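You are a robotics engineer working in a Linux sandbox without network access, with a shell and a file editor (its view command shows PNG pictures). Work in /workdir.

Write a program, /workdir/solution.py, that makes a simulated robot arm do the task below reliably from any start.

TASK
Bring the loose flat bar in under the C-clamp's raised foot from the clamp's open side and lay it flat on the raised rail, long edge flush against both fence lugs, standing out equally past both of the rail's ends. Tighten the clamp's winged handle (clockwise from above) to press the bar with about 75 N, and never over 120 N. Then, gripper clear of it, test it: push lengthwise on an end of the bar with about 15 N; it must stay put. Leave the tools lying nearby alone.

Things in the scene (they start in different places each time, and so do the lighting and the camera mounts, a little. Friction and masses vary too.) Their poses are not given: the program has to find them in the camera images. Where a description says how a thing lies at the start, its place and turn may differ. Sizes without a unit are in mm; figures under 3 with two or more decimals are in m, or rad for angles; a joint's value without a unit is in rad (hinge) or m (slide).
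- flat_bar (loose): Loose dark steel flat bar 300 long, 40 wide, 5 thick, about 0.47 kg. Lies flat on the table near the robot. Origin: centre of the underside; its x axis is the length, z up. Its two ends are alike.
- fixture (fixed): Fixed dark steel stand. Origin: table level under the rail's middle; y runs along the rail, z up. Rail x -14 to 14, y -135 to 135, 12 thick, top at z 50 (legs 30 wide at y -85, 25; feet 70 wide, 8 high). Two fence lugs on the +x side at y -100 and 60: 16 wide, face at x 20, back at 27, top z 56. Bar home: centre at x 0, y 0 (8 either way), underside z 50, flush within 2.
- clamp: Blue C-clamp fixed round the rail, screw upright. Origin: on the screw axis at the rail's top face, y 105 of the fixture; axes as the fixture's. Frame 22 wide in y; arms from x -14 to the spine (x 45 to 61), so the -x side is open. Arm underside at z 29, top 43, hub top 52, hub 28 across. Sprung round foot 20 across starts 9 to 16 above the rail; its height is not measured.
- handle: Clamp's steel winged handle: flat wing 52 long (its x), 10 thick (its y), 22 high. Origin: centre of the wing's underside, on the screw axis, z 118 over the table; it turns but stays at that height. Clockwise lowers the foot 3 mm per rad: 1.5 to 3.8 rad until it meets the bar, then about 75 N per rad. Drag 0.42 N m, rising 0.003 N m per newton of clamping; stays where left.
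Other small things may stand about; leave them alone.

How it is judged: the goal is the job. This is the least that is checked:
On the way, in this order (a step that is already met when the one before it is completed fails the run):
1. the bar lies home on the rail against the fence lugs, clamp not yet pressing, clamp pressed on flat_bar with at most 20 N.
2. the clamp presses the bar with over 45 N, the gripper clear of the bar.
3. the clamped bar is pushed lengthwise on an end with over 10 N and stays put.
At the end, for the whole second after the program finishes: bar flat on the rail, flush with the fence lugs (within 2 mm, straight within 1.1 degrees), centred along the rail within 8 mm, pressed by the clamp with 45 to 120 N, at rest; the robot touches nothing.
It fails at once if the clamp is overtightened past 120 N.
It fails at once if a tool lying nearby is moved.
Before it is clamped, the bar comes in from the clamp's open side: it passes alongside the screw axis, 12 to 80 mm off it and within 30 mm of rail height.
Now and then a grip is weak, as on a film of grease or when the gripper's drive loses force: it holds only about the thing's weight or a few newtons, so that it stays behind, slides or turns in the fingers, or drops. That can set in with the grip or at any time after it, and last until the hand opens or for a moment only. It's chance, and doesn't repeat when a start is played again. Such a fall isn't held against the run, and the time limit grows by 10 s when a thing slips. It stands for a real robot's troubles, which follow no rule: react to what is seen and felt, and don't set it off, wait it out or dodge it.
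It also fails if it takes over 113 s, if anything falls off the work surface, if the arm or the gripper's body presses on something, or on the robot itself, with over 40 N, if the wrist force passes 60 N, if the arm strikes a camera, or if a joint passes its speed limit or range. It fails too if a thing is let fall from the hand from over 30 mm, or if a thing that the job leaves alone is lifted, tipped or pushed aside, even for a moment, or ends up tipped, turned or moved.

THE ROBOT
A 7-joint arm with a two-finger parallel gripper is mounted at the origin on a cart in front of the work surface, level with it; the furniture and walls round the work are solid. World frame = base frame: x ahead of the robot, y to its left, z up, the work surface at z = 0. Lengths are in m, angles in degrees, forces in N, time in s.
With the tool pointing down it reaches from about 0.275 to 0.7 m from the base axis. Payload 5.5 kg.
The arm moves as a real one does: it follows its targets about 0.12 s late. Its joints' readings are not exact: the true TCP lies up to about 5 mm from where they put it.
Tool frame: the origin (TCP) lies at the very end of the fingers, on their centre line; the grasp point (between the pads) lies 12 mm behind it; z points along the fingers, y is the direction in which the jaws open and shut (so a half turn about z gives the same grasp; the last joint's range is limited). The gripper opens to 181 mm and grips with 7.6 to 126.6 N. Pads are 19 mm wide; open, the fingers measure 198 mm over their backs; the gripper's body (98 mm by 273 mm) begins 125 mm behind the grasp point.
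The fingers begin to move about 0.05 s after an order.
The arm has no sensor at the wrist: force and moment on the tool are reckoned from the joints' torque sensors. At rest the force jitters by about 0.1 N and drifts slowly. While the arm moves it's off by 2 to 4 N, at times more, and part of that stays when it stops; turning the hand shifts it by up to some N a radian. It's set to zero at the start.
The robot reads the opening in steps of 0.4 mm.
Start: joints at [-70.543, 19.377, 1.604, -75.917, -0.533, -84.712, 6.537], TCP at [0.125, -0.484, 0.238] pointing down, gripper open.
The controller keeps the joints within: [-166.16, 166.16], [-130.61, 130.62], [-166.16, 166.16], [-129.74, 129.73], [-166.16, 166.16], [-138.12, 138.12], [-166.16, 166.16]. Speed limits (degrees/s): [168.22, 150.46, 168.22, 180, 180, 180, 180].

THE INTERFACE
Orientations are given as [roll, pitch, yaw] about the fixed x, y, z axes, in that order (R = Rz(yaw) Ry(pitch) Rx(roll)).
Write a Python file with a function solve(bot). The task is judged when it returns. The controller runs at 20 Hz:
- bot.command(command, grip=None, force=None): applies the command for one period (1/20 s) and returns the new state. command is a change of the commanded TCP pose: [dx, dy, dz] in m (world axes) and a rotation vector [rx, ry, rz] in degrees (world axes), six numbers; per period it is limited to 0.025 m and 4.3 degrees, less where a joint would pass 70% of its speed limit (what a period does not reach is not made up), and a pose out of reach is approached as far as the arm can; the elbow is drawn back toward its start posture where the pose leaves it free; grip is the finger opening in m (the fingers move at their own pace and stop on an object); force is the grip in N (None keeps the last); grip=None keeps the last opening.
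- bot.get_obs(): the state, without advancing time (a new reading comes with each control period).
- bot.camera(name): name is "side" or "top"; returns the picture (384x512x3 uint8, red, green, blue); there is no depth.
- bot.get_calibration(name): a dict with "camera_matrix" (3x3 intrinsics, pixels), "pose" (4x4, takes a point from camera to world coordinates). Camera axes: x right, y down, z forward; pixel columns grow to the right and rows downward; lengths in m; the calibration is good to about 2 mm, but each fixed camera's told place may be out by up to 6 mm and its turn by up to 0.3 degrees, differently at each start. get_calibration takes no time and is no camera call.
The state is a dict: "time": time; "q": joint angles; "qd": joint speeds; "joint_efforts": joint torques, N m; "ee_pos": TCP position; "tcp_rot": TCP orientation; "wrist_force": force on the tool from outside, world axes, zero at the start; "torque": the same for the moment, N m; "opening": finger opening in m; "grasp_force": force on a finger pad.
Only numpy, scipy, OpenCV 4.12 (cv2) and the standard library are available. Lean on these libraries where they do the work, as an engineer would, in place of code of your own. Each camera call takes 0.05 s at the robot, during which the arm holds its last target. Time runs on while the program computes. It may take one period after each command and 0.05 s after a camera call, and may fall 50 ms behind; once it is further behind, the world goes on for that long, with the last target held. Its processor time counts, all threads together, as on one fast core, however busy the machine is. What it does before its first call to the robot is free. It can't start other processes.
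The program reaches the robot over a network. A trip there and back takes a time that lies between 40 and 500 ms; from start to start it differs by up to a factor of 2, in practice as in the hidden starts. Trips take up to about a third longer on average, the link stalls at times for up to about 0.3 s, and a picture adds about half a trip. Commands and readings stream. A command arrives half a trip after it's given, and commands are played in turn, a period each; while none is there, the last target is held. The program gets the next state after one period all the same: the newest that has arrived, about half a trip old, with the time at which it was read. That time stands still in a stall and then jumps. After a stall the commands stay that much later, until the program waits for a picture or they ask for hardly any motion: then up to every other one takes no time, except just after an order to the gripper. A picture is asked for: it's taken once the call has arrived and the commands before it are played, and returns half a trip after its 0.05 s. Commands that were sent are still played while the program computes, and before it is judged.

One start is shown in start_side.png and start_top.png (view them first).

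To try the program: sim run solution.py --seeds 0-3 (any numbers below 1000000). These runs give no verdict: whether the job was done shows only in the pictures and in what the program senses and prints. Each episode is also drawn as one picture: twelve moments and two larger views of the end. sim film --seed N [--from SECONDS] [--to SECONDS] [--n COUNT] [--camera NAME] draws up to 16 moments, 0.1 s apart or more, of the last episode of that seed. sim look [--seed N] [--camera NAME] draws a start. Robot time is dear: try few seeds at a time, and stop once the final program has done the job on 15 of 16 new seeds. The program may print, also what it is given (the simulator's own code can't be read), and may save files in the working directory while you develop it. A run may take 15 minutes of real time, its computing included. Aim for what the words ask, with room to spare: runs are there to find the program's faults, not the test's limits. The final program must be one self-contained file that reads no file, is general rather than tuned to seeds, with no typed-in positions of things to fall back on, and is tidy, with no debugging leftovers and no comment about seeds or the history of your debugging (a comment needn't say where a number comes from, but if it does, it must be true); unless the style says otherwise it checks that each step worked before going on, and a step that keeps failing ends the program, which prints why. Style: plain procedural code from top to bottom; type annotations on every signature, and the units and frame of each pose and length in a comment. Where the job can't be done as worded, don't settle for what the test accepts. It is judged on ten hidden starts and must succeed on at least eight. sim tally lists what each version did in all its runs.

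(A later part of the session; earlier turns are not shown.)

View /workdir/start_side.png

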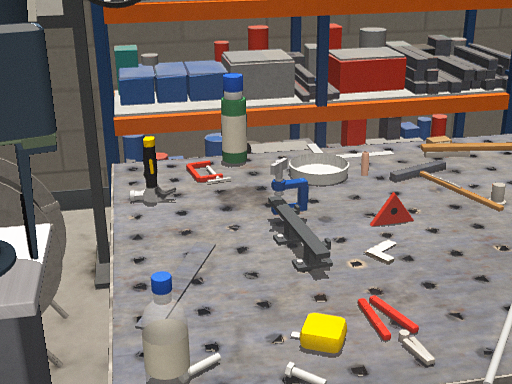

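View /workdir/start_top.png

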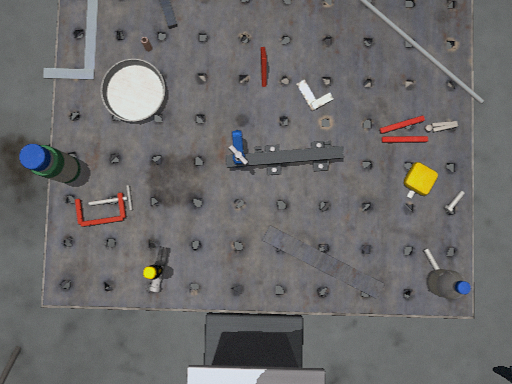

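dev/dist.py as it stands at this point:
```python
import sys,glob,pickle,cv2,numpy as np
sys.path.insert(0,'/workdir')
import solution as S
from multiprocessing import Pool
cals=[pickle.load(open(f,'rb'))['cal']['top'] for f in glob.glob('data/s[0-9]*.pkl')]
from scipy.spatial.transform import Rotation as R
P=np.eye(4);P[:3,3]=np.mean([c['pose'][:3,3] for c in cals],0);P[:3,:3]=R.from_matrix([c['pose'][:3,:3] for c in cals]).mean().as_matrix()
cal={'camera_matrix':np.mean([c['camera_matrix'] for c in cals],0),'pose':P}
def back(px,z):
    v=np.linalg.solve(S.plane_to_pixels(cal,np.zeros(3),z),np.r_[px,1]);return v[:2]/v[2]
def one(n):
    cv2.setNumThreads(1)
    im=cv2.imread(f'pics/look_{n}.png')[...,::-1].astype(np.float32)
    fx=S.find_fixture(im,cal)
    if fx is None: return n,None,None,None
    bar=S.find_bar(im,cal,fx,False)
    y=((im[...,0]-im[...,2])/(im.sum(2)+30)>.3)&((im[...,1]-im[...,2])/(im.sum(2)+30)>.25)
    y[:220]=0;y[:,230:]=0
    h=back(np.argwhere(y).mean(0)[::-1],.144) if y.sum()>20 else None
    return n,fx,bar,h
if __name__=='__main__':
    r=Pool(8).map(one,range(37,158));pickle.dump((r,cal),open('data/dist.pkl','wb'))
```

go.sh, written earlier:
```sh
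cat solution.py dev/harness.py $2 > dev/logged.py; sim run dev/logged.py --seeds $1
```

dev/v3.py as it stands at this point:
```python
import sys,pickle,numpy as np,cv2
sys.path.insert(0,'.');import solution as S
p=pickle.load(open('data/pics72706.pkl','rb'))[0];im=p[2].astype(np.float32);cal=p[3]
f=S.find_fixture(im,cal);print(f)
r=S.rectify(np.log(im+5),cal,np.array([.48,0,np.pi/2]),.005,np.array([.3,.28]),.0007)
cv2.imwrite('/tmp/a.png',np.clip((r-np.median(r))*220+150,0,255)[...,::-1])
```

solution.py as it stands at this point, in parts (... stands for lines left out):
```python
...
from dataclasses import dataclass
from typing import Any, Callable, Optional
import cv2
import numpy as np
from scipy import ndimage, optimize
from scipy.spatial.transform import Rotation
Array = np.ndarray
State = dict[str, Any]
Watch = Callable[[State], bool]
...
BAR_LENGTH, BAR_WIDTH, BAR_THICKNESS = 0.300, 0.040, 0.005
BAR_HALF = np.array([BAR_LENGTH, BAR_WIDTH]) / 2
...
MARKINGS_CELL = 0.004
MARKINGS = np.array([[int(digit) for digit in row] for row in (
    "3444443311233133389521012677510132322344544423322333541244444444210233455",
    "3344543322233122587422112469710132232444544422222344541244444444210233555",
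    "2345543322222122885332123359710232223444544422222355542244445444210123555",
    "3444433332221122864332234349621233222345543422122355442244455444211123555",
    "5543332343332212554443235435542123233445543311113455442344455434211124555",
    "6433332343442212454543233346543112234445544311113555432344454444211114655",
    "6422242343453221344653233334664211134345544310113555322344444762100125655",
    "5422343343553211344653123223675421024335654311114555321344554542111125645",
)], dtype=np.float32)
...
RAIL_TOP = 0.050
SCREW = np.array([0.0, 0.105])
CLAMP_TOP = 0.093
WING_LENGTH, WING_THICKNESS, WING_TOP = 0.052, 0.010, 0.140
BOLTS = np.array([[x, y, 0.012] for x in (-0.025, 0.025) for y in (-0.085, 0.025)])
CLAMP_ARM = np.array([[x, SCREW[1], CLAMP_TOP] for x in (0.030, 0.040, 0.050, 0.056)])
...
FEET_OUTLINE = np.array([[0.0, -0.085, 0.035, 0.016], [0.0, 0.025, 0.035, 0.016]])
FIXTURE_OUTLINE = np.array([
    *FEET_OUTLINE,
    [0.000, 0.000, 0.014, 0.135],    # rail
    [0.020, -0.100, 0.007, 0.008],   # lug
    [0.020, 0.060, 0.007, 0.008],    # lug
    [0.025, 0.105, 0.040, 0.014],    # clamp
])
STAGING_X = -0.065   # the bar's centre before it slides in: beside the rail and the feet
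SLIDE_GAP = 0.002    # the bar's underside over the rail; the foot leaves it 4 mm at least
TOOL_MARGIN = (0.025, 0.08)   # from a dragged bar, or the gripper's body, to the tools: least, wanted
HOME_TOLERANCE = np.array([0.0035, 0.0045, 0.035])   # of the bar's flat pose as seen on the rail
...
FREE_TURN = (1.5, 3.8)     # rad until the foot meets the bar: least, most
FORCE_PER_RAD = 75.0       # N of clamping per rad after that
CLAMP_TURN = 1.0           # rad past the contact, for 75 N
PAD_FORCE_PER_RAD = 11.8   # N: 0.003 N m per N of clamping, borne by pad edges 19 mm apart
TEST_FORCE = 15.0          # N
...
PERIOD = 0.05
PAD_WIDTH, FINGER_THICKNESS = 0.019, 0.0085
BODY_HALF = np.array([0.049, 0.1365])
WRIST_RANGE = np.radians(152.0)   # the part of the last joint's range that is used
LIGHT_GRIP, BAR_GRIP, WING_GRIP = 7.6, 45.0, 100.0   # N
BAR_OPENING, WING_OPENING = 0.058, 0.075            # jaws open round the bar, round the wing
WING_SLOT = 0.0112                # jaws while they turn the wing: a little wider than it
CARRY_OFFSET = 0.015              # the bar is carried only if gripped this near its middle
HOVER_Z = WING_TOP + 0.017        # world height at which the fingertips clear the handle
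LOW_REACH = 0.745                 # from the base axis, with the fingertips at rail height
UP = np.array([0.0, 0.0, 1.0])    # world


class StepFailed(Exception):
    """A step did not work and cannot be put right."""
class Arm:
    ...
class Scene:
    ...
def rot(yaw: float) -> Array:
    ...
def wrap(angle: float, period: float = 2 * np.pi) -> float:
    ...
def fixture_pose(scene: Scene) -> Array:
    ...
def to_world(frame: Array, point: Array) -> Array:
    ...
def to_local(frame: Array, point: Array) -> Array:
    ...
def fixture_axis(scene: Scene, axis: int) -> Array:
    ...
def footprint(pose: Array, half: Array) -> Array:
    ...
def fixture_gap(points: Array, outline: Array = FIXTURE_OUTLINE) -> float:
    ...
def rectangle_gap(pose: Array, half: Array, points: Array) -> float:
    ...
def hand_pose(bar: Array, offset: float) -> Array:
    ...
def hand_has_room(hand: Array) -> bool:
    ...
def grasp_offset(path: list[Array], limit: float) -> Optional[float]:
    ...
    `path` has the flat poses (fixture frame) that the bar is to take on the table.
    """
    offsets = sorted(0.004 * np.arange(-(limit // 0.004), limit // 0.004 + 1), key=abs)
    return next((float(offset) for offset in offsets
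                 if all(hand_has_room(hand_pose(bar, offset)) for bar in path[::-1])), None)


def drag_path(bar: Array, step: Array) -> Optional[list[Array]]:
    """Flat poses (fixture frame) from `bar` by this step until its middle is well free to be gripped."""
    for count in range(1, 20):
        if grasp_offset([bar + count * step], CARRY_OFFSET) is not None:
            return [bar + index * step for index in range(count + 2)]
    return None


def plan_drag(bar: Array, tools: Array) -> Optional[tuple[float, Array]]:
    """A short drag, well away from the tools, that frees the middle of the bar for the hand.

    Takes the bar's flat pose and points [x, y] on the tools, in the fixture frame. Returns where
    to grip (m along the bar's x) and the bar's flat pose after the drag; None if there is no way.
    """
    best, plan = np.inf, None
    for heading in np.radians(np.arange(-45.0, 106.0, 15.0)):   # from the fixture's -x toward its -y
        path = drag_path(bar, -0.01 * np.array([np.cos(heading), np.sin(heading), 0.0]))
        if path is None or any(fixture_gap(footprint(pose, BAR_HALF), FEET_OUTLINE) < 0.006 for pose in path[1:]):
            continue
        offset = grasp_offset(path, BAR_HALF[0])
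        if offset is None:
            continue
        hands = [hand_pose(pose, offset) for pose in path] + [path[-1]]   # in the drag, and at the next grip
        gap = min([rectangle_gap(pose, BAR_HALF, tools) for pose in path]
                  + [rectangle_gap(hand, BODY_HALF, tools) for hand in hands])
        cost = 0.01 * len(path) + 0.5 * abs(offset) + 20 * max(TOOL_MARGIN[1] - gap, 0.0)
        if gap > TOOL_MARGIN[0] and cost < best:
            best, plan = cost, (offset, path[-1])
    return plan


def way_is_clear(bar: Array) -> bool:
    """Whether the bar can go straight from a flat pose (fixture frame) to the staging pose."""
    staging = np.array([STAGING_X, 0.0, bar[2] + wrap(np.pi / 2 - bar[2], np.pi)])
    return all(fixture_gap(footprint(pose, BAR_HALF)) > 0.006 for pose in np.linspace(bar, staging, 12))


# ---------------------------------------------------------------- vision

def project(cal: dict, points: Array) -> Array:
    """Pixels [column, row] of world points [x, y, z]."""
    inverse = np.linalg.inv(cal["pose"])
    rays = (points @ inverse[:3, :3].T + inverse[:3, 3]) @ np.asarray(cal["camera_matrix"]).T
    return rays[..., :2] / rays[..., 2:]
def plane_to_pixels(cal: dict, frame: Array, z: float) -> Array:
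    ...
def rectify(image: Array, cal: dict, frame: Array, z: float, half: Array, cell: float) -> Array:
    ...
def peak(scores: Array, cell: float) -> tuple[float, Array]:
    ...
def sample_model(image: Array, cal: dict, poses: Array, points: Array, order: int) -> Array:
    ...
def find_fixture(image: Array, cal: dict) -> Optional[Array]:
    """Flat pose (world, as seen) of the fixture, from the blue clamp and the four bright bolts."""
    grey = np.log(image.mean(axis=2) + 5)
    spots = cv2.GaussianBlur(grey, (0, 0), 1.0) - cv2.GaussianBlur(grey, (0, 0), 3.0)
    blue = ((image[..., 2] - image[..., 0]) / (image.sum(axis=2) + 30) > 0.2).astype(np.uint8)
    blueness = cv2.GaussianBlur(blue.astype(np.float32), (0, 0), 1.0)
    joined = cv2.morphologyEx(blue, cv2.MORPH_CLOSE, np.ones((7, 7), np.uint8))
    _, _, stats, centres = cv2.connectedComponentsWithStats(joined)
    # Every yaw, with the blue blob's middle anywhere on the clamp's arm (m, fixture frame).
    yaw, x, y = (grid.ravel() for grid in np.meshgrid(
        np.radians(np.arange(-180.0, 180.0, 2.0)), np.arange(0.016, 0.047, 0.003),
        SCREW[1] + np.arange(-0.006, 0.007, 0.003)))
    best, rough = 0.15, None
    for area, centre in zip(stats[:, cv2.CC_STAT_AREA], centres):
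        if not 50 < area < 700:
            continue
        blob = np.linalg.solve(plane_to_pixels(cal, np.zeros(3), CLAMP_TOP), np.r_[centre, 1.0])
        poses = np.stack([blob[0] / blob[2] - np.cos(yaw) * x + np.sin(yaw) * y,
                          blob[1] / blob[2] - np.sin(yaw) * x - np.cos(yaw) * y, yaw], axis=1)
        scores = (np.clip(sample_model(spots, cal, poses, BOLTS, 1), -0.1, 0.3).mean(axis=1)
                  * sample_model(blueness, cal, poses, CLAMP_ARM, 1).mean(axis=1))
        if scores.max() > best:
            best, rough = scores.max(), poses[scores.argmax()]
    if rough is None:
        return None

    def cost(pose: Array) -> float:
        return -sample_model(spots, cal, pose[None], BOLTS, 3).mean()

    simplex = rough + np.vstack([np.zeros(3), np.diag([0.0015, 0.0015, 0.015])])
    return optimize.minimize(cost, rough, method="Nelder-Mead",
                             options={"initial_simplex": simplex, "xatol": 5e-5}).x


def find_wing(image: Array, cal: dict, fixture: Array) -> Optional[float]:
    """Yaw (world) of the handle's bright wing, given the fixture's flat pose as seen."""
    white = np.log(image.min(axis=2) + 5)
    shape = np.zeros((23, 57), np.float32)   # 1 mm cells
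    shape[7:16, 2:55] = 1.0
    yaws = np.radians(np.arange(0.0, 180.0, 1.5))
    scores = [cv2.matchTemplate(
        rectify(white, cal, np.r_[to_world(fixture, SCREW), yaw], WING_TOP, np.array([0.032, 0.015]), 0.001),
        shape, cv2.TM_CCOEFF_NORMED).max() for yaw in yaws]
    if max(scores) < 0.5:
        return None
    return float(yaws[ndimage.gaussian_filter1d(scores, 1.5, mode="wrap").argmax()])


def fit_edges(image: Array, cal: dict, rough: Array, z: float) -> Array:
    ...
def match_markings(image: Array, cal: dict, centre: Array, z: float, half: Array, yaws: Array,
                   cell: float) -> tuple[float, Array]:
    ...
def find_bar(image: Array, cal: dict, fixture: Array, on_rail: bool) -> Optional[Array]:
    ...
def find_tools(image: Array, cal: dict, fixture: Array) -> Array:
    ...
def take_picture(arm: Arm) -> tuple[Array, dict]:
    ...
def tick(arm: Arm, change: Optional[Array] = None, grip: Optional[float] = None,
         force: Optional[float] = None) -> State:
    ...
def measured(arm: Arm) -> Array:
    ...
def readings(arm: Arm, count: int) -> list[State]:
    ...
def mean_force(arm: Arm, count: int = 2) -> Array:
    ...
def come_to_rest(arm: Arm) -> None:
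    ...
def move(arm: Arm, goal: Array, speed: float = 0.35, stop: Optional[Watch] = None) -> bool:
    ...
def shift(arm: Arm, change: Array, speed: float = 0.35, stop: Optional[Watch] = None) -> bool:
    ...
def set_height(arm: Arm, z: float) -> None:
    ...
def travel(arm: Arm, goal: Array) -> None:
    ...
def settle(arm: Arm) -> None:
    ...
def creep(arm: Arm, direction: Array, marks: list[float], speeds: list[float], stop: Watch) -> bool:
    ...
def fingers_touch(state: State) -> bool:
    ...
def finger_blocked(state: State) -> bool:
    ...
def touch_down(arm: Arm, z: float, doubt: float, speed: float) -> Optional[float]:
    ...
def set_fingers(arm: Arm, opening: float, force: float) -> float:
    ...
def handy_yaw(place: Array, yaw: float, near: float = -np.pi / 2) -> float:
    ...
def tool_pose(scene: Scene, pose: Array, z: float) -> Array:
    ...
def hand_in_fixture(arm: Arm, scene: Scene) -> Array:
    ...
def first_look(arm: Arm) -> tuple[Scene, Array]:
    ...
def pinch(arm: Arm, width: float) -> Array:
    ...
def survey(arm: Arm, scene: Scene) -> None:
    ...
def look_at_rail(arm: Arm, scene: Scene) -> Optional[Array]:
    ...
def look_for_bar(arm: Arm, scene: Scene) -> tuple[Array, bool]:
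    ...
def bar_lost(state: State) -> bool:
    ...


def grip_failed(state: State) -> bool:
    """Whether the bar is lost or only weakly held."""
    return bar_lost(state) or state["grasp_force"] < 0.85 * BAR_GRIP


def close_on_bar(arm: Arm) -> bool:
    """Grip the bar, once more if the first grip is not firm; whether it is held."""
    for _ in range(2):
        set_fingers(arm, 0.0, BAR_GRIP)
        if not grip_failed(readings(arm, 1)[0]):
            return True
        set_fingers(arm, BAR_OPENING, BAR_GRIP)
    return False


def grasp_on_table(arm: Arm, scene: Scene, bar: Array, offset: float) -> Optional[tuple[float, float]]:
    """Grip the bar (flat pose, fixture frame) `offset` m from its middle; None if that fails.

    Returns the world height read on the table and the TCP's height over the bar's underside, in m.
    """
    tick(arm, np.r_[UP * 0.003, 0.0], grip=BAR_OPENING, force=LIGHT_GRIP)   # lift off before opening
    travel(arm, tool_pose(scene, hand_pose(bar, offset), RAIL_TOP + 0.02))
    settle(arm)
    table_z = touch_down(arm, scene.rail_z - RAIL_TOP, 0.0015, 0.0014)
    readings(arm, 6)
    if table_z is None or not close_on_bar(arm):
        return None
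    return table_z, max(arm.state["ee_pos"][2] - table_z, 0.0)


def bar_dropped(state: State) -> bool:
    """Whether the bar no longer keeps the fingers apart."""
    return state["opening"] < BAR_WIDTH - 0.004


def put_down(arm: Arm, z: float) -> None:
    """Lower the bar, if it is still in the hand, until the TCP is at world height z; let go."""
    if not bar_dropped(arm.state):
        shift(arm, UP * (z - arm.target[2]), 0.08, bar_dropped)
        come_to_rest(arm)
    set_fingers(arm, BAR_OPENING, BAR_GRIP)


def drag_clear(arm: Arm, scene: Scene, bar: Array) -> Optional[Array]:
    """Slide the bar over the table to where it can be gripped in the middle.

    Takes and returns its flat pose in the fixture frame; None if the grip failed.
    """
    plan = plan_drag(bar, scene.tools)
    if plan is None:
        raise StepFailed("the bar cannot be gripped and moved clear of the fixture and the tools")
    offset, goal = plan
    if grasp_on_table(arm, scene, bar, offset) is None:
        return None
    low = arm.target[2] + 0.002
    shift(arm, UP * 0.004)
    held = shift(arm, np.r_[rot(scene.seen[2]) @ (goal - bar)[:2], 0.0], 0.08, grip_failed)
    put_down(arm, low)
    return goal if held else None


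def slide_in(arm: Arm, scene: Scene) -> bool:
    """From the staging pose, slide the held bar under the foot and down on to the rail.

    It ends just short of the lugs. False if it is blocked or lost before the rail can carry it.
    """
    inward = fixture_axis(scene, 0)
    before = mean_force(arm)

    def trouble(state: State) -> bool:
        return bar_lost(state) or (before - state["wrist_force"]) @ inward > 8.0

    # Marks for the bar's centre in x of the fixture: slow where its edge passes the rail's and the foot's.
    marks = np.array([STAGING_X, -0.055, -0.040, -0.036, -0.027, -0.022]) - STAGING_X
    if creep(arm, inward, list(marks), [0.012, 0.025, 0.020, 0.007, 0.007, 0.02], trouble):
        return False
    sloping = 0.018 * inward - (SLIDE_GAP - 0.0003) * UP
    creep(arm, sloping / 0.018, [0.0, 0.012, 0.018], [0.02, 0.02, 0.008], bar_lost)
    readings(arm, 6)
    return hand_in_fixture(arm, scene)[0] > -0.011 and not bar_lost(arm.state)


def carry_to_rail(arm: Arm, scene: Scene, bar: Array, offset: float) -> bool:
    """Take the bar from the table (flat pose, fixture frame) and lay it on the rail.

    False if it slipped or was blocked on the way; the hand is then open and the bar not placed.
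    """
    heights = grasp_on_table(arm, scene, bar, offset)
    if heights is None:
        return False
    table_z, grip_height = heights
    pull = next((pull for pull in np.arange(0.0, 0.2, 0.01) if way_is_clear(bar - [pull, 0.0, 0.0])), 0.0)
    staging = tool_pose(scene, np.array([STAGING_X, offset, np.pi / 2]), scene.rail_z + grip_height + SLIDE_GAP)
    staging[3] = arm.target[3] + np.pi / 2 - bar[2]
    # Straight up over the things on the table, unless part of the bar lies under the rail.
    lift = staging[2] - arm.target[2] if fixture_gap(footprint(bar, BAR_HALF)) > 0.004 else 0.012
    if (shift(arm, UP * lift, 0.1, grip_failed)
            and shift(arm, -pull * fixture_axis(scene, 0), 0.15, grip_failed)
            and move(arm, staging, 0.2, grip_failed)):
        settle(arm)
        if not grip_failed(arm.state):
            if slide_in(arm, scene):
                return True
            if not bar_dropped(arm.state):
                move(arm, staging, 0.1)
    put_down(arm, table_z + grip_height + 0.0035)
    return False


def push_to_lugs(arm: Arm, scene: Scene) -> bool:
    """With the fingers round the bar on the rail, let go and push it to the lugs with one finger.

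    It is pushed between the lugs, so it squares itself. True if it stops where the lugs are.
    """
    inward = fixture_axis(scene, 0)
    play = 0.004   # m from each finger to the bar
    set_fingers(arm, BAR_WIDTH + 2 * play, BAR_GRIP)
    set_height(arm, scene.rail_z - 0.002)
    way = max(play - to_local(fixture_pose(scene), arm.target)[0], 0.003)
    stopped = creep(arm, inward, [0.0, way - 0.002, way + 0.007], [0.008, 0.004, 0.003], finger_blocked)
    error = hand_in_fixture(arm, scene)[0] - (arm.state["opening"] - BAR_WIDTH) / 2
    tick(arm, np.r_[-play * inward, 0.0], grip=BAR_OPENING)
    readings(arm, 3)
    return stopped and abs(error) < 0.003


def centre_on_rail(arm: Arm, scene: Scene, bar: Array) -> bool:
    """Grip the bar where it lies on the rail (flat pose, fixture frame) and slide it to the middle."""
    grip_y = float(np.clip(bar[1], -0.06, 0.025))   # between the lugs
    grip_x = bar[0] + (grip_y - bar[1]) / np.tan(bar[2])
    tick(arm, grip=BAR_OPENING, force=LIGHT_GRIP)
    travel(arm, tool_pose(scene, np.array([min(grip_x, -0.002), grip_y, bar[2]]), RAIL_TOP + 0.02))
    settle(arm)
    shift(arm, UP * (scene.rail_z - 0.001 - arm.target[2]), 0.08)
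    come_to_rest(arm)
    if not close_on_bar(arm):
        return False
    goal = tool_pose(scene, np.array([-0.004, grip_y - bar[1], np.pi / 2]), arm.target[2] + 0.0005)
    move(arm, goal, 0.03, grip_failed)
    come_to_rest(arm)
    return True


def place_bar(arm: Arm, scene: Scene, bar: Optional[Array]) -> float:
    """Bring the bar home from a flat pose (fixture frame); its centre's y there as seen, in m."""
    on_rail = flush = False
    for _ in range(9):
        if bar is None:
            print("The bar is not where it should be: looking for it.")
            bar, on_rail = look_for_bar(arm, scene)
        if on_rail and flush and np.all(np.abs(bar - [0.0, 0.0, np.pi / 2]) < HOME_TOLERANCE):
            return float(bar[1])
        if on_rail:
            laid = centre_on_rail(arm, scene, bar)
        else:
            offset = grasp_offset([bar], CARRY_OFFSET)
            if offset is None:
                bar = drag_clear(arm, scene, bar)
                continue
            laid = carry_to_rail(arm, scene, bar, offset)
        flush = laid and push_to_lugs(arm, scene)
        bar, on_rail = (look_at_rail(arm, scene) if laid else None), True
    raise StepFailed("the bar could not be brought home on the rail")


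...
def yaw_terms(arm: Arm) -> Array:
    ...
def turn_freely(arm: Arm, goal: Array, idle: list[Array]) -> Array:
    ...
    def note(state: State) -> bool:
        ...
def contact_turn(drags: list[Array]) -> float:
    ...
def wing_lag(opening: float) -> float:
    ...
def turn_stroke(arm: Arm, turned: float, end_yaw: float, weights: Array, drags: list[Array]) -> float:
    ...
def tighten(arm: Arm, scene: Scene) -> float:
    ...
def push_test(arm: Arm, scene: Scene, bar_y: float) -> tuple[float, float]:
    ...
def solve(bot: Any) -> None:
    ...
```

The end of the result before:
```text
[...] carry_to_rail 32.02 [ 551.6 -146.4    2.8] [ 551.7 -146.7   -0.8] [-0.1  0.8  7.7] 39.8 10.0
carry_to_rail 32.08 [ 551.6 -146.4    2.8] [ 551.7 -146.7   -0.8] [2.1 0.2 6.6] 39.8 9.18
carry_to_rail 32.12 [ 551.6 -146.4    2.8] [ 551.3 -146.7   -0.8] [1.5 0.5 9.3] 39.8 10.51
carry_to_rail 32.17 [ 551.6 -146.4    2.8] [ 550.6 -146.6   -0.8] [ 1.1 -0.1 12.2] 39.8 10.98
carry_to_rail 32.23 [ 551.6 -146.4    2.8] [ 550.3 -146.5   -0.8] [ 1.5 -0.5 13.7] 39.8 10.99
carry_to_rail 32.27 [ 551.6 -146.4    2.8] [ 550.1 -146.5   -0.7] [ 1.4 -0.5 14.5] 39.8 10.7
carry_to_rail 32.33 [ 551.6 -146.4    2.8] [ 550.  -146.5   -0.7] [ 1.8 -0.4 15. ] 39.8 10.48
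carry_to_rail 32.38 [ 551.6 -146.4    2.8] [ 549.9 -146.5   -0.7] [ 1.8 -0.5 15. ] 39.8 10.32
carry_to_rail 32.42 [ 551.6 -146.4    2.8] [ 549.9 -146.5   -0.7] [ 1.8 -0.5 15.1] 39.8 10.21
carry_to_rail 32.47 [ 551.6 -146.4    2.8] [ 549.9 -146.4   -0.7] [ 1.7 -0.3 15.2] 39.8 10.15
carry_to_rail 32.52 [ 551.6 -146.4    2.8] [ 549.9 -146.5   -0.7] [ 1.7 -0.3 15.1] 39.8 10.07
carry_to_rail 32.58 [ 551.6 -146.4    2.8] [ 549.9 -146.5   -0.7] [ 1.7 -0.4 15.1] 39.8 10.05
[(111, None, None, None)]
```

```bash
cd /workdir && python3 - <<'E'
s=open('solution.py').read()
def rep(a,b):
    global s
    assert s.count(a)==1,a
    s=s.replace(a,b)
# geometry
rep('''    """Flat poses (fixture frame) from `bar` by this step until its middle is well free to be gripped."""
    for count in range(1, 20):
        if grasp_offset([bar + count * step], CARRY_OFFSET) is not None:
''','''    """Flat poses (fixture frame) from `bar` by this step until it is well free to be carried."""
    for count in range(1, 20):
        if carry_offset(bar + count * step) is not None:
''')
a=s.index('def way_is_clear(');b=s.index('# ---------------------------------------------------------------- vision')
s=s[:a].rstrip('\n')+'\n\n\n'+s[b:]
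rep('''def drag_path(''','''def lies_under_fixture(bar: Array) -> bool:
    """Whether the bar (flat pose, fixture frame) would catch on the fixture if lifted straight up."""
    return fixture_gap(footprint(bar, BAR_HALF)) < 0.004


def way_is_clear(bar: Array) -> bool:
    """Whether the bar can go straight from a flat pose (fixture frame) to the staging pose."""
    staging = np.array([STAGING_X, 0.0, bar[2] + wrap(np.pi / 2 - bar[2], np.pi)])
    return all(fixture_gap(footprint(pose, BAR_HALF)) > 0.006 for pose in np.linspace(bar, staging, 12))


def way_out(bar: Array) -> Optional[float]:
    """How far (m) the bar must go along -x, from a flat pose (fixture frame), to have a clear way.

    None if the fixture stands in between.
    """
    outline = FEET_OUTLINE if lies_under_fixture(bar) else FIXTURE_OUTLINE
    least = min(fixture_gap(footprint(bar, BAR_HALF), outline), 0.006) - 0.001
    for pull in np.arange(0.0, 0.15, 0.01):
        pose = bar - [pull, 0.0, 0.0]
        if fixture_gap(footprint(pose, BAR_HALF), outline) < least:
            break
        if way_is_clear(pose):
            return float(pull)
    return None


def carry_offset(bar: Array) -> Optional[float]:
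    """Where to grip the bar (m along its x) to carry it off from a flat pose (fixture frame).

    None if it must be dragged first.
    """
    offset = grasp_offset([bar], CARRY_OFFSET)
    return None if offset is None or (lies_under_fixture(bar) and way_out(bar) is None) else offset


def drag_path(''')
rep('''    best, plan = np.inf, None
    for heading in np.radians(np.arange(-45.0, 106.0, 15.0)):   # from the fixture's -x toward its -y
        path = drag_path(bar, -0.01 * np.array([np.cos(heading), np.sin(heading), 0.0]))
''','''    best, plan = np.inf, None
    for heading in np.radians(np.arange(-45.0, 106.0, 15.0)):   # from square off the rail toward -y
        path = drag_path(bar, 0.01 * np.array([np.copysign(1.0, bar[0]) * np.cos(heading), -np.sin(heading), 0.0]))
''')
rep("that frees the middle of the bar for the hand.","after which the bar can be carried off.")
rep("offset = grasp_offset([bar], CARRY_OFFSET)\n            if offset is None:","offset = carry_offset(bar)\n            if offset is None:")
a=s.index('def close_on_bar(');b=s.index('def slide_in(')
s=s[:a]+'''def bar_dropped(state: State) -> bool:
    """Whether the bar no longer keeps the fingers apart."""
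    return state["opening"] < BAR_WIDTH - 0.004


def close_on_bar(arm: Arm) -> bool:
    """Grip the bar; whether it is firmly held."""
    set_fingers(arm, 0.0, BAR_GRIP)
    return not grip_failed(readings(arm, 1)[0])


def put_down(arm: Arm, table_z: float) -> None:
    """Let go of the bar just above the table, whose world height as the arm reads it is `table_z`.

    Fingers that still press on the table are raised first: opened there, they would dig into it.
    """
    come_to_rest(arm)
    if not bar_dropped(arm.state) and arm.state["ee_pos"][2] > table_z + RELEASE_HEIGHT + 0.002:
        shift(arm, UP * (table_z + RELEASE_HEIGHT - arm.target[2]), 0.08, bar_dropped)
        come_to_rest(arm)
    if arm.state["ee_pos"][2] < table_z + 0.001:
        set_height(arm, table_z + 0.009)
        come_to_rest(arm)
    set_fingers(arm, BAR_OPENING, LIGHT_GRIP)


def grasp_on_table(arm: Arm, scene: Scene, bar: Array, offset: float) -> Optional[float]:
    """Grip the bar (flat pose, fixture frame) `offset` m from its middle, fingertips on the table.

    Returns the world height (m) that the arm reads there; None, with the hand open, if it fails.
    """
    tick(arm, np.r_[UP * 0.003, 0.0], grip=BAR_OPENING, force=LIGHT_GRIP)   # lift off before opening
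    travel(arm, tool_pose(scene, hand_pose(bar, offset), RAIL_TOP + 0.02))
    settle(arm)
    table_z = touch_down(arm, scene.rail_z - RAIL_TOP, 0.0015, 0.0014)
    if table_z is None:
        return None
    readings(arm, 6)
    if close_on_bar(arm):
        return max(table_z, float(arm.state["ee_pos"][2]))
    put_down(arm, table_z)
    return None


def drag_clear(arm: Arm, scene: Scene, bar: Array) -> Optional[Array]:
    """Slide the bar over the table to where it can be gripped in the middle and carried off.

    Takes and returns its flat pose in the fixture frame; None if the grip failed.
    """
    plan = plan_drag(bar, scene.tools)
    if plan is None:
        raise StepFailed("the bar cannot be gripped and moved clear of the fixture and the tools")
    offset, goal = plan
    table_z = grasp_on_table(arm, scene, bar, offset)
    if table_z is None:
        return None
    set_height(arm, table_z + RELEASE_HEIGHT)
    held = shift(arm, np.r_[rot(scene.seen[2]) @ (goal - bar)[:2], 0.0], 0.08, grip_failed)
    put_down(arm, table_z)
    return goal if held else None


def bring_to_staging(arm: Arm, scene: Scene, bar: Array, staging: Array) -> bool:
    """Take the gripped bar from its flat pose (fixture frame) to the staging tool pose (world).

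    False if the grip fails; the hand is then not above the fixture.
    """
    pull = way_out(bar)
    if pull is None:   # from the clamp's closed side: over the handle, with no stop on top
        return (shift(arm, UP * (HOVER_Z - arm.target[2]), 0.15, grip_failed)
                and move(arm, np.r_[staging[:2], HOVER_Z, staging[3]], 0.25)
                and move(arm, staging, 0.15, bar_dropped))
    # Straight up over the things on the table, unless part of the bar lies under the rail.
    lift = 0.012 if lies_under_fixture(bar) else staging[2] - arm.target[2]
    return (shift(arm, UP * lift, 0.1, grip_failed)
            and shift(arm, -pull * fixture_axis(scene, 0), 0.15, grip_failed)
            and move(arm, staging, 0.2, grip_failed))


'''+s[b:]
a=s.index("    heights = grasp_on_table(arm, scene, bar, offset)");b=s.index('def push_to_lugs(')
s=s[:a]+'''    table_z = grasp_on_table(arm, scene, bar, offset)
    if table_z is None:
        return False
    staging = tool_pose(scene, np.array([STAGING_X, offset, np.pi / 2]), scene.rail_z + SLIDE_GAP)
    staging[3] = arm.target[3] + np.pi / 2 - bar[2]
    if bring_to_staging(arm, scene, bar, staging):
        settle(arm)
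        if not grip_failed(arm.state):
            if slide_in(arm, scene):
                return True
            if not bar_dropped(arm.state):
                move(arm, staging, 0.1)
    put_down(arm, table_z)
    return False


'''+s[b:]
rep('''    if not close_on_bar(arm):
        return False
    goal''','''    if not close_on_bar(arm):
        set_fingers(arm, BAR_OPENING, BAR_GRIP)
        return False
    goal''')
rep("HOVER_Z = WING","RELEASE_HEIGHT = 0.004            # fingertips over the table when they let go of the bar\nHOVER_Z = WING")
open('solution.py','w').write(s)
E
python3 -m pyflakes solution.py; awk 'length>115' solution.py
python3 - <<'E'
import pickle,glob,numpy as np
for f in glob.glob('/workdir/data/log[0-9]*.pkl'):
    L=pickle.load(open(f,'rb'))
    c=[l for l in L if l[0]=='carry_to_rail']
    i=next((k for k,l in enumerate(c) if l[2]['ee_pos'][2]<.008 and l[2]['grasp_force']>.7),None)
    if i is None: continue
    j=next((k for k,l in enumerate(c) if k>i and l[2]['grasp_force']>40),None)
    if j: print(round((c[j+2][2]['ee_pos'][2]-c[i][2]['ee_pos'][2])*1e3,2),end=' ')
E
mkdir -p data/looks; (for s in $(seq 1000 1239); do p=$(sim look --seed $s --camera top | sed 's/picture: //'); mv $p data/looks/$s.png; done)
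```

View /workdir/pics/look_111.png

```text
0.02 1.03 -0.07 -0.05 0.12 -0.0 0.33 -0.0 0.01 0.86 0.02 -0.06 -0.08 -0.02 -0.1 1.05 -0.03 0.04 0.94 0.02 0.9
```

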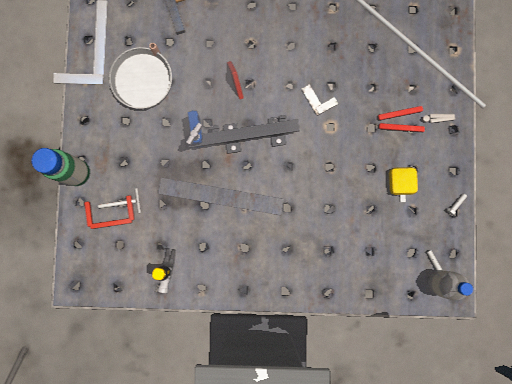

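```bash
cd /workdir && python3 - <<'E'
s=open('solution.py').read()
def rep(a,b):
    global s
    assert s.count(a)==1,a
    s=s.replace(a,b)
rep('''return max(table_z, float(arm.state["ee_pos"][2]))''','return table_z')
rep('''    staging = tool_pose(scene, np.array([STAGING_X, offset, np.pi / 2]), scene.rail_z + SLIDE_GAP)
''','''    grip_height = max(arm.state["ee_pos"][2] - table_z, 0.0)   # m, TCP over the bar's underside
    staging = tool_pose(scene, np.array([STAGING_X, offset, np.pi / 2]), scene.rail_z + grip_height + SLIDE_GAP)
''')
open('solution.py','w').write(s)
E
for n in $(seq 37 156); do cp pics/look_$n.png data/looks/$((n+163)).png; done
cat > dev/dist2.py <<'E'
import sys,glob,pickle,cv2,numpy as np,os
sys.path.insert(0,'/workdir');sys.path.insert(0,'/workdir/dev')
import solution as S
from dist import cal,back
from multiprocessing import Pool
np.set_printoptions(precision=3,suppress=True)
def one(n):
    cv2.setNumThreads(1)
    im=cv2.imread(f'data/looks/{n}.png')[...,::-1].astype(np.float32)
    fx=S.find_fixture(im,cal)
    if fx is None: return n,None,None,None,None
    bar=S.find_bar(im,cal,fx,False)
    y=((im[...,0]-im[...,2])/(im.sum(2)+30)>.3)&((im[...,1]-im[...,2])/(im.sum(2)+30)>.25)
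    y[:220]=0;y[:,230:]=0
    h=back(np.argwhere(y).mean(0)[::-1],.144) if y.sum()>20 else None
    return n,fx,bar,h,S.find_wing(im,cal,fx)
if __name__=='__main__':
    r=Pool(8).map(one,sorted(int(f[:-4]) for f in os.listdir('data/looks')));pickle.dump(r,open('data/dist2.pkl','wb'))
    print(len(r),'miss',[(x[0],x[1] is None,x[2] is None,x[4] is None) for x in r if x[1] is None or x[2] is None or x[4] is None])
    F=np.array([x[1] for x in r if x[1] is not None]);print(F.min(0),F.max(0))
E
python3 dev/dist2.py
python3 - <<'E'
import cv2,numpy as np
im=cv2.imread('/workdir/data/looks/274.png');c=im[100:160,170:230]
f=c[...,::-1].astype(float);b=(f[...,2]-f[...,0])/(f.sum(2)+30)
print(np.round(b[12:42:2,15:35:2],2))
E
```

```text
360 miss [(274, True, True, True), (1182, False, False, True)]
[ 0.492 -0.192 -0.268] [0.728 0.201 0.266]
[[-0.01  0.03  0.19  0.17  0.17  0.19  0.03 -0.02 -0.02 -0.01]
 [-0.01  0.01  0.18  0.18  0.17  0.19  0.16 -0.02 -0.01 -0.01]
 [-0.02 -0.01  0.17  0.16  0.16  0.18  0.13  0.01 -0.01 -0.01]
 [-0.01 -0.01  0.16  0.17  0.17  0.17  0.16  0.03 -0.01 -0.02]
 [-0.01 -0.01  0.14  0.18  0.18  0.18  0.17  0.04 -0.01 -0.02]
 [ 0.   -0.01  0.11  0.17  0.18  0.18  0.19  0.08 -0.01 -0.02]
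 [-0.01 -0.01  0.07  0.18  0.18  0.2   0.01 -0.02 -0.01 -0.02]
 [-0.01 -0.02  0.06  0.18  0.19  0.11 -0.02 -0.02 -0.01 -0.01]
 [-0.01 -0.01  0.01  0.19  0.15 -0.02 -0.02 -0.02 -0.01 -0.01]
 [-0.01 -0.02  0.01  0.11 -0.02 -0.02 -0.02  0.02  0.07 -0.01]
 [ 0.   -0.01  0.   -0.02 -0.02 -0.02 -0.01  0.11  0.1  -0.02]
 [-0.01 -0.01  0.   -0.01 -0.02 -0.02 -0.02  0.11  0.09  0.  ]
 [-0.01  0.   -0.01 -0.02 -0.02 -0.01 -0.01  0.03  0.17 -0.01]
 [ 0.    0.   -0.02 -0.01 -0.02 -0.02 -0.01  0.13  0.16 -0.01]
 [ 0.   -0.01 -0.02 -0.02  0.03  0.06  0.19  0.2   0.08 -0.  ]]
```

```bash
cd /workdir && cp data/dist2.pkl data/dist2_old.pkl && python3 - <<'E'
s=open('solution.py').read()
a='''    blue = ((image[..., 2] - image[..., 0]) / (image.sum(axis=2) + 30) > 0.2).astype(np.uint8)
'''
assert a in s
s=s.replace(a,'''    tint = (image[..., 2] - image[..., 0]) / (image.sum(axis=2) + 30)
    blue = (tint > np.median(tint) + 0.13).astype(np.uint8)
''')
open('solution.py','w').write(s)
E
python3 dev/dist2.py; python3 - <<'E'
import pickle,numpy as np,sys,cv2
sys.path.insert(0,'/workdir');sys.path.insert(0,'/workdir/dev')
import solution as S
from dist import cal
np.set_printoptions(precision=3,suppress=True)
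a=pickle.load(open('/workdir/data/dist2_old.pkl','rb'));r=pickle.load(open('/workdir/data/dist2.pkl','rb'))
print('changed',[(x[0],x[1]-y[1]) for x,y in zip(a,r) if x[1] is not None and y[1] is not None and np.abs(x[1]-y[1]).max()>.002])
cnt={}
for n,f,b,h,w in r:
    if b is None: continue
    o=S.carry_offset(b);k='direct';g=1
    hl=None if h is None else S.to_local(f,h)[None]
    if o is None:
        tools=S.find_tools(cv2.imread(f'data/looks/{n}.png')[...,::-1].astype(np.float32),cal,f)
        p=S.plan_drag(b,tools)
        if p is None: print('NOPLAN',n,b);continue
        k='drag'
        if hl is not None: g=min(S.rectangle_gap(S.hand_pose(q,p[0]),S.BODY_HALF,hl) for q in np.linspace(b,p[1],8))
        b=p[1];o=S.carry_offset(b)
        if o is None: print('AGAIN',n);continue
    pull=S.way_out(b)
    if pull is None: k+='+over';print(n,k,f,b)
    if S.lies_under_fixture(b): k+='+under';print(n,k,b,pull)
    cnt[k]=cnt.get(k,0)+1
    if hl is not None:
        g=min(g,S.rectangle_gap(S.hand_pose(b,o),S.BODY_HALF,hl));st=np.array([S.STAGING_X,0,np.pi/2]);pl=pull or 0
        g2=min(S.rectangle_gap(p,S.BAR_HALF,hl) for p in [*np.linspace(b,b-[pl,0,0],5),*np.linspace(b-[pl,0,0],st,12)])
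        if g<.04 or g2<.04: print('hammer',n,k,round(g,3),round(g2,3),pull,f,b)
print(cnt)
im=cv2.imread('data/looks/1182.png');f=[x for x in r if x[0]==1182][0][1]
p=S.project(cal,np.r_[S.to_world(f,S.SCREW),.14]).astype(int)
cv2.imwrite('/tmp/a.png',np.hstack([im,cv2.resize(im[p[1]-32:p[1]+32,p[0]-32:p[0]+32],(384,384),interpolation=0)]))
E
```

View /tmp/a.png

```text
360 miss [(1182, False, False, True)]
[ 0.492 -0.192 -0.268] [0.728 0.201 0.266]
changed []
1056 direct+under [-0.005  0.283  1.426] 0.05
1233 direct+over [ 0.51   0.13  -0.046] [ 0.003 -0.223  0.879]
{'drag': 55, 'direct': 303, 'direct+under': 1, 'direct+over': 1}
```

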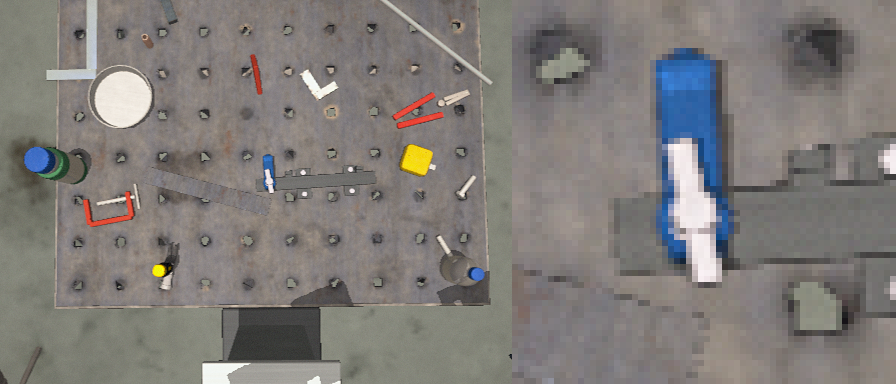

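```bash
cd /workdir && cp data/dist2.pkl data/dist2_old.pkl && sed -i 's/np.array(\[0.032, 0.015\])/np.array([0.035, 0.018])/' solution.py && python3 dev/dist2.py && python3 - <<'E'
import pickle,numpy as np
a=pickle.load(open('/workdir/data/dist2_old.pkl','rb'));r=pickle.load(open('/workdir/data/dist2.pkl','rb'))
d=np.array([np.degrees((x[4]-y[4]+np.pi/2)%np.pi-np.pi/2) for x,y in zip(a,r) if x[4] is not None]);print(np.sort(np.abs(d))[-8:])
E
sh dev/go.sh 502,506 | grep -v drawn; sim tally | tail -2
```

```text
360 miss []
[ 0.492 -0.192 -0.268] [0.728 0.201 0.266]
[0.  0.  0.  0.  0.  1.5 1.5 1.5]
seed 502: ran (73.82 s, 1.21 s of it while the program computed)
  peaks (forces smoothed over 0.04 s; joint_speed as a share of its limit): {'wrist_N': 22.42, 'joint_speed': 0.42}
  printed:
    key 53256
    The bar is against the lugs, -0.5 mm from the rail's middle.
    The clamp presses with about 73 N.
    The bar stayed put under 15.8 N (the fingers gave 0.3 mm).
seed 506: ran (72.93 s, 1.2 s of it while the program computed)
  peaks (forces smoothed over 0.04 s; joint_speed as a share of its limit): {'wrist_N': 42.71, 'joint_speed': 0.42}
  printed:
    key 47178
    The bar is against the lugs, +1.5 mm from the rail's middle.
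    The clamp presses with about 73 N.
    The bar stayed put under 15.0 N (the fingers gave 0.3 mm).
2 run
version 24, dev/logged.py: 2 runs, on seeds 502,506; peak wrist force 43 N, highest fall 0 mm, largest shift of a thing to be left alone 0 mm
The program as it stands hasn't run.
```

```bash
cd /workdir && cat > dev/injC.py <<'E'

_n={'k':0,'done':False}
def inject(s,names,grip,force):
    if not _n['done'] and 'close_on_bar' in names and grip==0.0: _n['k']=1
    elif _n['k'] and not _n['done']:
        _n['k']+=1
        if _n['k']==8: _n['done']=True;print('weak');return grip,7.6
    return grip,force
E
sh dev/go.sh 502 dev/injC.py | grep -v drawn; python3 - <<'E'
import pickle,numpy as np
np.set_printoptions(precision=1,suppress=True,linewidth=160)
L=pickle.load(open('/workdir/data/log47178.pkl','rb'))
i=int(np.argmax([np.linalg.norm(l[2]['wrist_force']) for l in L]))
for n,t,o in L[i-14:i+10]: print(n,round(o['time'],2),t[:3]*1e3,np.array(o['ee_pos'])*1e3,np.array(o['wrist_force']),round(o['opening']*1e3,1),round(o['grasp_force'],2))
print()
L=pickle.load(open('/workdir/data/log53256.pkl','rb'))
for n,t,o in L[::2]:
    if 30.5<o['time']<35.5: print(n,round(o['time'],2),t[:3]*1e3,np.array(o['ee_pos'])*1e3,np.array(o['wrist_force']),round(o['opening']*1e3,1),round(o['grasp_force'],2))
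E
```

```text
seed 502: ran (98.74 s, 2.94 s of it while the program computed)
  peaks (forces smoothed over 0.04 s; joint_speed as a share of its limit): {'wrist_N': 22.46, 'joint_speed': 0.42}
  printed:
    key 53256
    weak
    The bar is not where it should be: looking for it.
    The bar is not where it should be: looking for it.
    The bar is against the lugs, -0.6 mm from the rail's middle.
    The clamp presses with about 72 N.
    The bar stayed put under 16.2 N (the fingers gave 0.4 mm).
1 run
carry_to_rail 28.82 [559.  -55.9  -0. ] [559.1 -56.3  -0.9] [-11.9   5.9  32.6] 57.9 16.83
carry_to_rail 28.88 [559.  -55.9  -0. ] [559.1 -56.3  -0.9] [-13.1   6.1  34.5] 57.9 17.84
carry_to_rail 28.93 [559.  -55.9  -0. ] [559.4 -56.6  -0.9] [ 4.   1.6 16.9] 55.7 8.93
carry_to_rail 28.98 [559.  -55.9  -0. ] [559.4 -56.8  -0.9] [ 1.4  0.5 17.2] 47.9 9.28
carry_to_rail 29.02 [559.  -55.9  -0. ] [559.3 -56.9  -0.9] [-4.5  4.9 29.4] 39.4 46.26
carry_to_rail 29.07 [559.  -55.9  -0. ] [559.4 -56.9  -0.9] [-0.3 -0.8 22. ] 39.1 47.78
carry_to_rail 29.11 [559.  -55.9  -0. ] [559.4 -56.9  -0.9] [-1.   1.2 24.2] 39.1 48.68
carry_to_rail 29.18 [559.  -55.9  -0. ] [559.4 -56.9  -0.9] [-2.   0.9 27. ] 39.1 49.68
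carry_to_rail 29.22 [559.  -55.9   0.4] [559.4 -56.9  -0.9] [-2.6  0.8 28.7] 39.1 50.29
carry_to_rail 29.27 [559.  -55.9   1.7] [559.4 -56.9  -0.9] [-3.5  2.3 30.5] 39.1 50.96
carry_to_rail 29.32 [559.  -55.9   3.9] [559.4 -57.   -0.9] [-5.4  2.4 33. ] 39.1 51.84
carry_to_rail 29.38 [559.  -55.9   6.7] [559.4 -56.9  -0.9] [-6.9  2.7 35. ] 39.1 52.6
carry_to_rail 29.43 [559.  -55.9  10.3] [559.4 -56.9  -0.9] [-7.9  3.  36.6] 39.1 53.22
carry_to_rail 29.47 [559.  -55.9  14.5] [559.4 -56.9  -0.9] [-8.5  3.3 37.9] 39.1 53.72
carry_to_rail 29.52 [559.  -55.9  19.2] [559.4 -56.9  -1. ] [-9.3  3.5 39.7] 39.1 54.36
carry_to_rail 29.57 [559.  -55.9  24.5] [559.4 -56.9  -0.9] [-9.7  2.9 34.9] 39.1 53.12
carry_to_rail 29.62 [559.  -55.9  30.3] [559.5 -56.9  -0.8] [-0.3 -1.4 -3.4] 39.1 45.47
carry_to_rail 29.67 [559.  -55.9  36.4] [559.  -56.7  -0.5] [ 0.7  1.5 -7.3] 39.1 44.99
carry_to_rail 29.73 [559.  -55.9  42.9] [556.5 -56.3   0.7] [ 1.   1.6 -8.3] 39.1 44.99
carry_to_rail 29.78 [559.  -55.9  49.7] [553.6 -56.    3.4] [-0.8  1.6 -8.1] 39.1 44.99
carry_to_rail 29.82 [559.  -55.9  56.7] [552.5 -55.9   6.7] [-1.4  2.3 -7.9] 39.1 44.99
carry_to_rail 29.88 [559.  -55.9  63.8] [553.1 -55.9  12.1] [-0.5  1.2 -7.1] 39.1 44.99
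carry_to_rail 29.93 [559.  -55.9  71.1] [555.  -55.9  18.6] [ 0.1  2.  -7. ] 39.1 44.99
carry_to_rail 29.97 [559.  -55.9  78.5] [556.4 -56.   24.4] [ 1.   0.9 -7.6] 39.1 44.99

carry_to_rail 30.57 [ 551.6 -146.4   -1.6] [ 551.6 -146.6   -0.7] [1.  1.4 2. ] 57.9 0.45
carry_to_rail 30.65 [ 551.6 -146.4    0. ] [ 551.7 -146.6   -0.7] [0.1 2.5 5.8] 57.9 2.4
carry_to_rail 30.76 [ 551.6 -146.4    0. ] [ 551.7 -146.6   -0.8] [-0.8  3.5  8.7] 57.9 3.84
carry_to_rail 30.87 [ 551.6 -146.4    0. ] [ 551.7 -146.6   -0.8] [-1.7  4.4 11.7] 57.9 5.39
carry_to_rail 30.97 [ 551.6 -146.4    0. ] [ 551.7 -146.6   -0.8] [-1.8  4.7 12.4] 57.9 5.71
carry_to_rail 31.04 [ 551.6 -146.4    0. ] [ 551.7 -146.6   -0.8] [-1.8  4.6 12.4] 57.9 5.7
carry_to_rail 31.16 [ 551.6 -146.4    0. ] [ 551.7 -146.6   -0.8] [-1.7  4.7 12.4] 57.9 5.7
carry_to_rail 31.25 [ 551.6 -146.4    0. ] [ 551.7 -146.6   -0.8] [-1.8  4.7 12.3] 57.9 5.7
carry_to_rail 31.37 [ 551.6 -146.4    0. ] [ 551.8 -146.5   -0.8] [5.  0.9 5.2] 44.7 2.74
carry_to_rail 31.45 [ 551.6 -146.4    0. ] [ 551.8 -146.5   -0.8] [ 5.3 -0.3  3. ] 39.1 45.74
carry_to_rail 31.57 [ 551.6 -146.4    0. ] [ 551.9 -146.5   -0.8] [ 5.3 -0.2  2.8] 39.1 45.72
carry_to_rail 31.67 [ 551.6 -146.4    0.6] [ 551.7 -146.5   -0.8] [-2.6  7.2  8.3] 39.8 14.8
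carry_to_rail 31.77 [ 551.6 -146.4    0.6] [ 551.6 -146.5   -0.8] [-2.7  7.1  8.3] 39.8 14.79
carry_to_rail 31.86 [ 551.6 -146.4    0.6] [ 551.6 -146.5   -0.8] [-2.7  7.1  8.3] 39.8 14.78
carry_to_rail 31.97 [ 551.6 -146.4    0.6] [ 551.6 -146.5   -0.8] [0.1 6.2 6.3] 39.8 12.73
carry_to_rail 32.05 [ 551.6 -146.4    1.8] [ 551.6 -146.5   -0.8] [0.1 6.2 6.3] 39.8 12.75
carry_to_rail 32.17 [ 551.6 -146.4    7.1] [ 551.6 -146.5   -0.8] [0.1 6.1 6.4] 39.8 12.75
carry_to_rail 32.27 [ 551.6 -146.4    8.2] [ 551.6 -146.5   -0.8] [0.1 6.1 6.3] 39.8 12.75
carry_to_rail 32.37 [ 551.6 -146.4    8.2] [ 551.5 -146.5   -0.8] [5.5 4.3 3.2] 39.8 8.96
carry_to_rail 32.47 [ 551.6 -146.4    8.2] [ 547.9 -146.    -0.2] [-0.   1.9 -5.2] 39.8 7.6
carry_to_rail 32.57 [ 551.6 -146.4    8.2] [ 546.  -145.8    2.8] [-0.6  1.9 -4.7] 39.8 7.6
carry_to_rail 32.67 [ 551.6 -146.4    8.2] [ 548.9 -146.3    6.3] [ 0.7  0.8 -4.2] 39.8 7.6
carry_to_rail 32.77 [ 551.6 -146.4    8.2] [ 550.4 -146.6    7.7] [-0.7  1.1 -4.5] 39.8 7.6
carry_to_rail 32.86 [ 551.6 -146.4    8.2] [ 550.6 -146.7    8. ] [-1.2  0.8 -4.6] 39.8 7.6
carry_to_rail 32.96 [ 551.6 -146.4    8.2] [ 550.9 -146.7    8.1] [-0.9  0.8 -4.6] 39.8 7.6
carry_to_rail 33.06 [ 551.6 -146.4    8.2] [ 551.1 -146.8    8.2] [-0.9  0.4 -4.4] 39.8 7.6
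carry_to_rail 33.17 [ 551.6 -146.4    8.2] [ 551.2 -146.8    8.3] [-1.1  0.5 -4.4] 39.8 7.6
carry_to_rail 33.27 [ 551.6 -146.4    8.2] [ 551.4 -146.8    8.5] [-1.   0.5 -0.9] 44.7 0.0
carry_to_rail 33.37 [ 551.6 -146.4    8.2] [ 551.8 -146.9    8.9] [-0.9 -0.1 -0.6] 56.1 0.0
look_for_bar 33.45 [ 551.6 -146.4   13.3] [ 551.9 -146.9    9.1] [-0.7 -0.2 -0.6] 57.5 0.0
look_for_bar 33.57 [ 551.6 -146.4   27. ] [ 551.9 -146.9    9.1] [-0.7 -0.1 -0.7] 57.9 0.0
look_for_bar 33.66 [ 551.6 -146.4   46.8] [ 551.9 -146.9    9.1] [-0.6 -0.2 -0.6] 57.9 0.0
look_for_bar 33.76 [ 551.6 -146.4   70.3] [ 550.8 -146.7   10. ] [ 0.2 -0.  -1.2] 57.9 0.0
look_for_bar 33.87 [ 551.6 -146.4   95. ] [ 549.8 -146.8   18.1] [ 0.4 -0.1 -0.4] 57.9 0.0
look_for_bar 33.97 [ 551.6 -146.4  118.4] [ 550.  -147.2   34.4] [-0.  -0.4 -0.4] 57.9 0.0
look_for_bar 34.07 [ 551.6 -146.4  138.2] [ 550.7 -146.7   56.1] [-1.   1.  -0.2] 57.9 0.0
look_for_bar 34.17 [ 551.6 -146.4  151.9] [ 551.4 -145.9   80.5] [ 0.9  0.9 -1.2] 57.9 0.0
look_for_bar 34.26 [ 551.6 -146.4  157. ] [ 552.  -145.1  103.1] [ 0.9  0.3 -1.1] 57.9 0.0
look_for_bar 34.36 [ 547.3 -148.5  159.8] [ 552.6 -144.2  125.8] [-0.1  0.2  0.8] 57.9 0.0
look_for_bar 34.44 [ 535.2 -154.1  167.6] [ 552.9 -144.4  141.5] [0.6 1.9 2.4] 57.9 0.0
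look_for_bar 34.57 [ 517.  -162.6  179.3] [ 553.4 -144.8  156.2] [1.8 0.4 1.2] 57.9 0.0
look_for_bar 34.67 [ 494.2 -173.3  194.1] [ 551.6 -145.7  159.1] [ 0.6  1.8 -0.6] 57.9 0.0
look_for_bar 34.77 [ 468.3 -185.4  210.8] [ 547.3 -149.   163.9] [2.5 1.  0.1] 57.9 0.0
look_for_bar 34.86 [ 440.8 -198.2  228.5] [ 533.3 -155.2  171.1] [ 1.3  1.9 -2.2] 57.9 0.0
look_for_bar 34.96 [ 413.4 -211.   246.2] [ 513.  -165.2  184.4] [ 2.5  0.8 -1. ] 57.9 0.0
look_for_bar 35.07 [ 387.5 -223.1  262.9] [ 487.5 -178.2  202.1] [ 1.1  2.2 -0.7] 57.9 0.0
look_for_bar 35.17 [ 364.6 -233.8  277.7] [ 461.1 -190.9  219.8] [ 0.8  1.5 -0.8] 57.9 0.0
look_for_bar 35.27 [ 346.4 -242.3  289.4] [ 433.6 -204.   237.9] [0.8 0.6 1. ] 57.9 0.0
look_for_bar 35.36 [ 334.4 -248.   297.2] [ 408.9 -215.9  254.2] [1.9 0.8 0.9] 57.9 0.0
look_for_bar 35.47 [ 330. -250.  300.] [ 381.6 -228.8  271.8] [-0.3  0.6  0.8] 57.9 0.0
```

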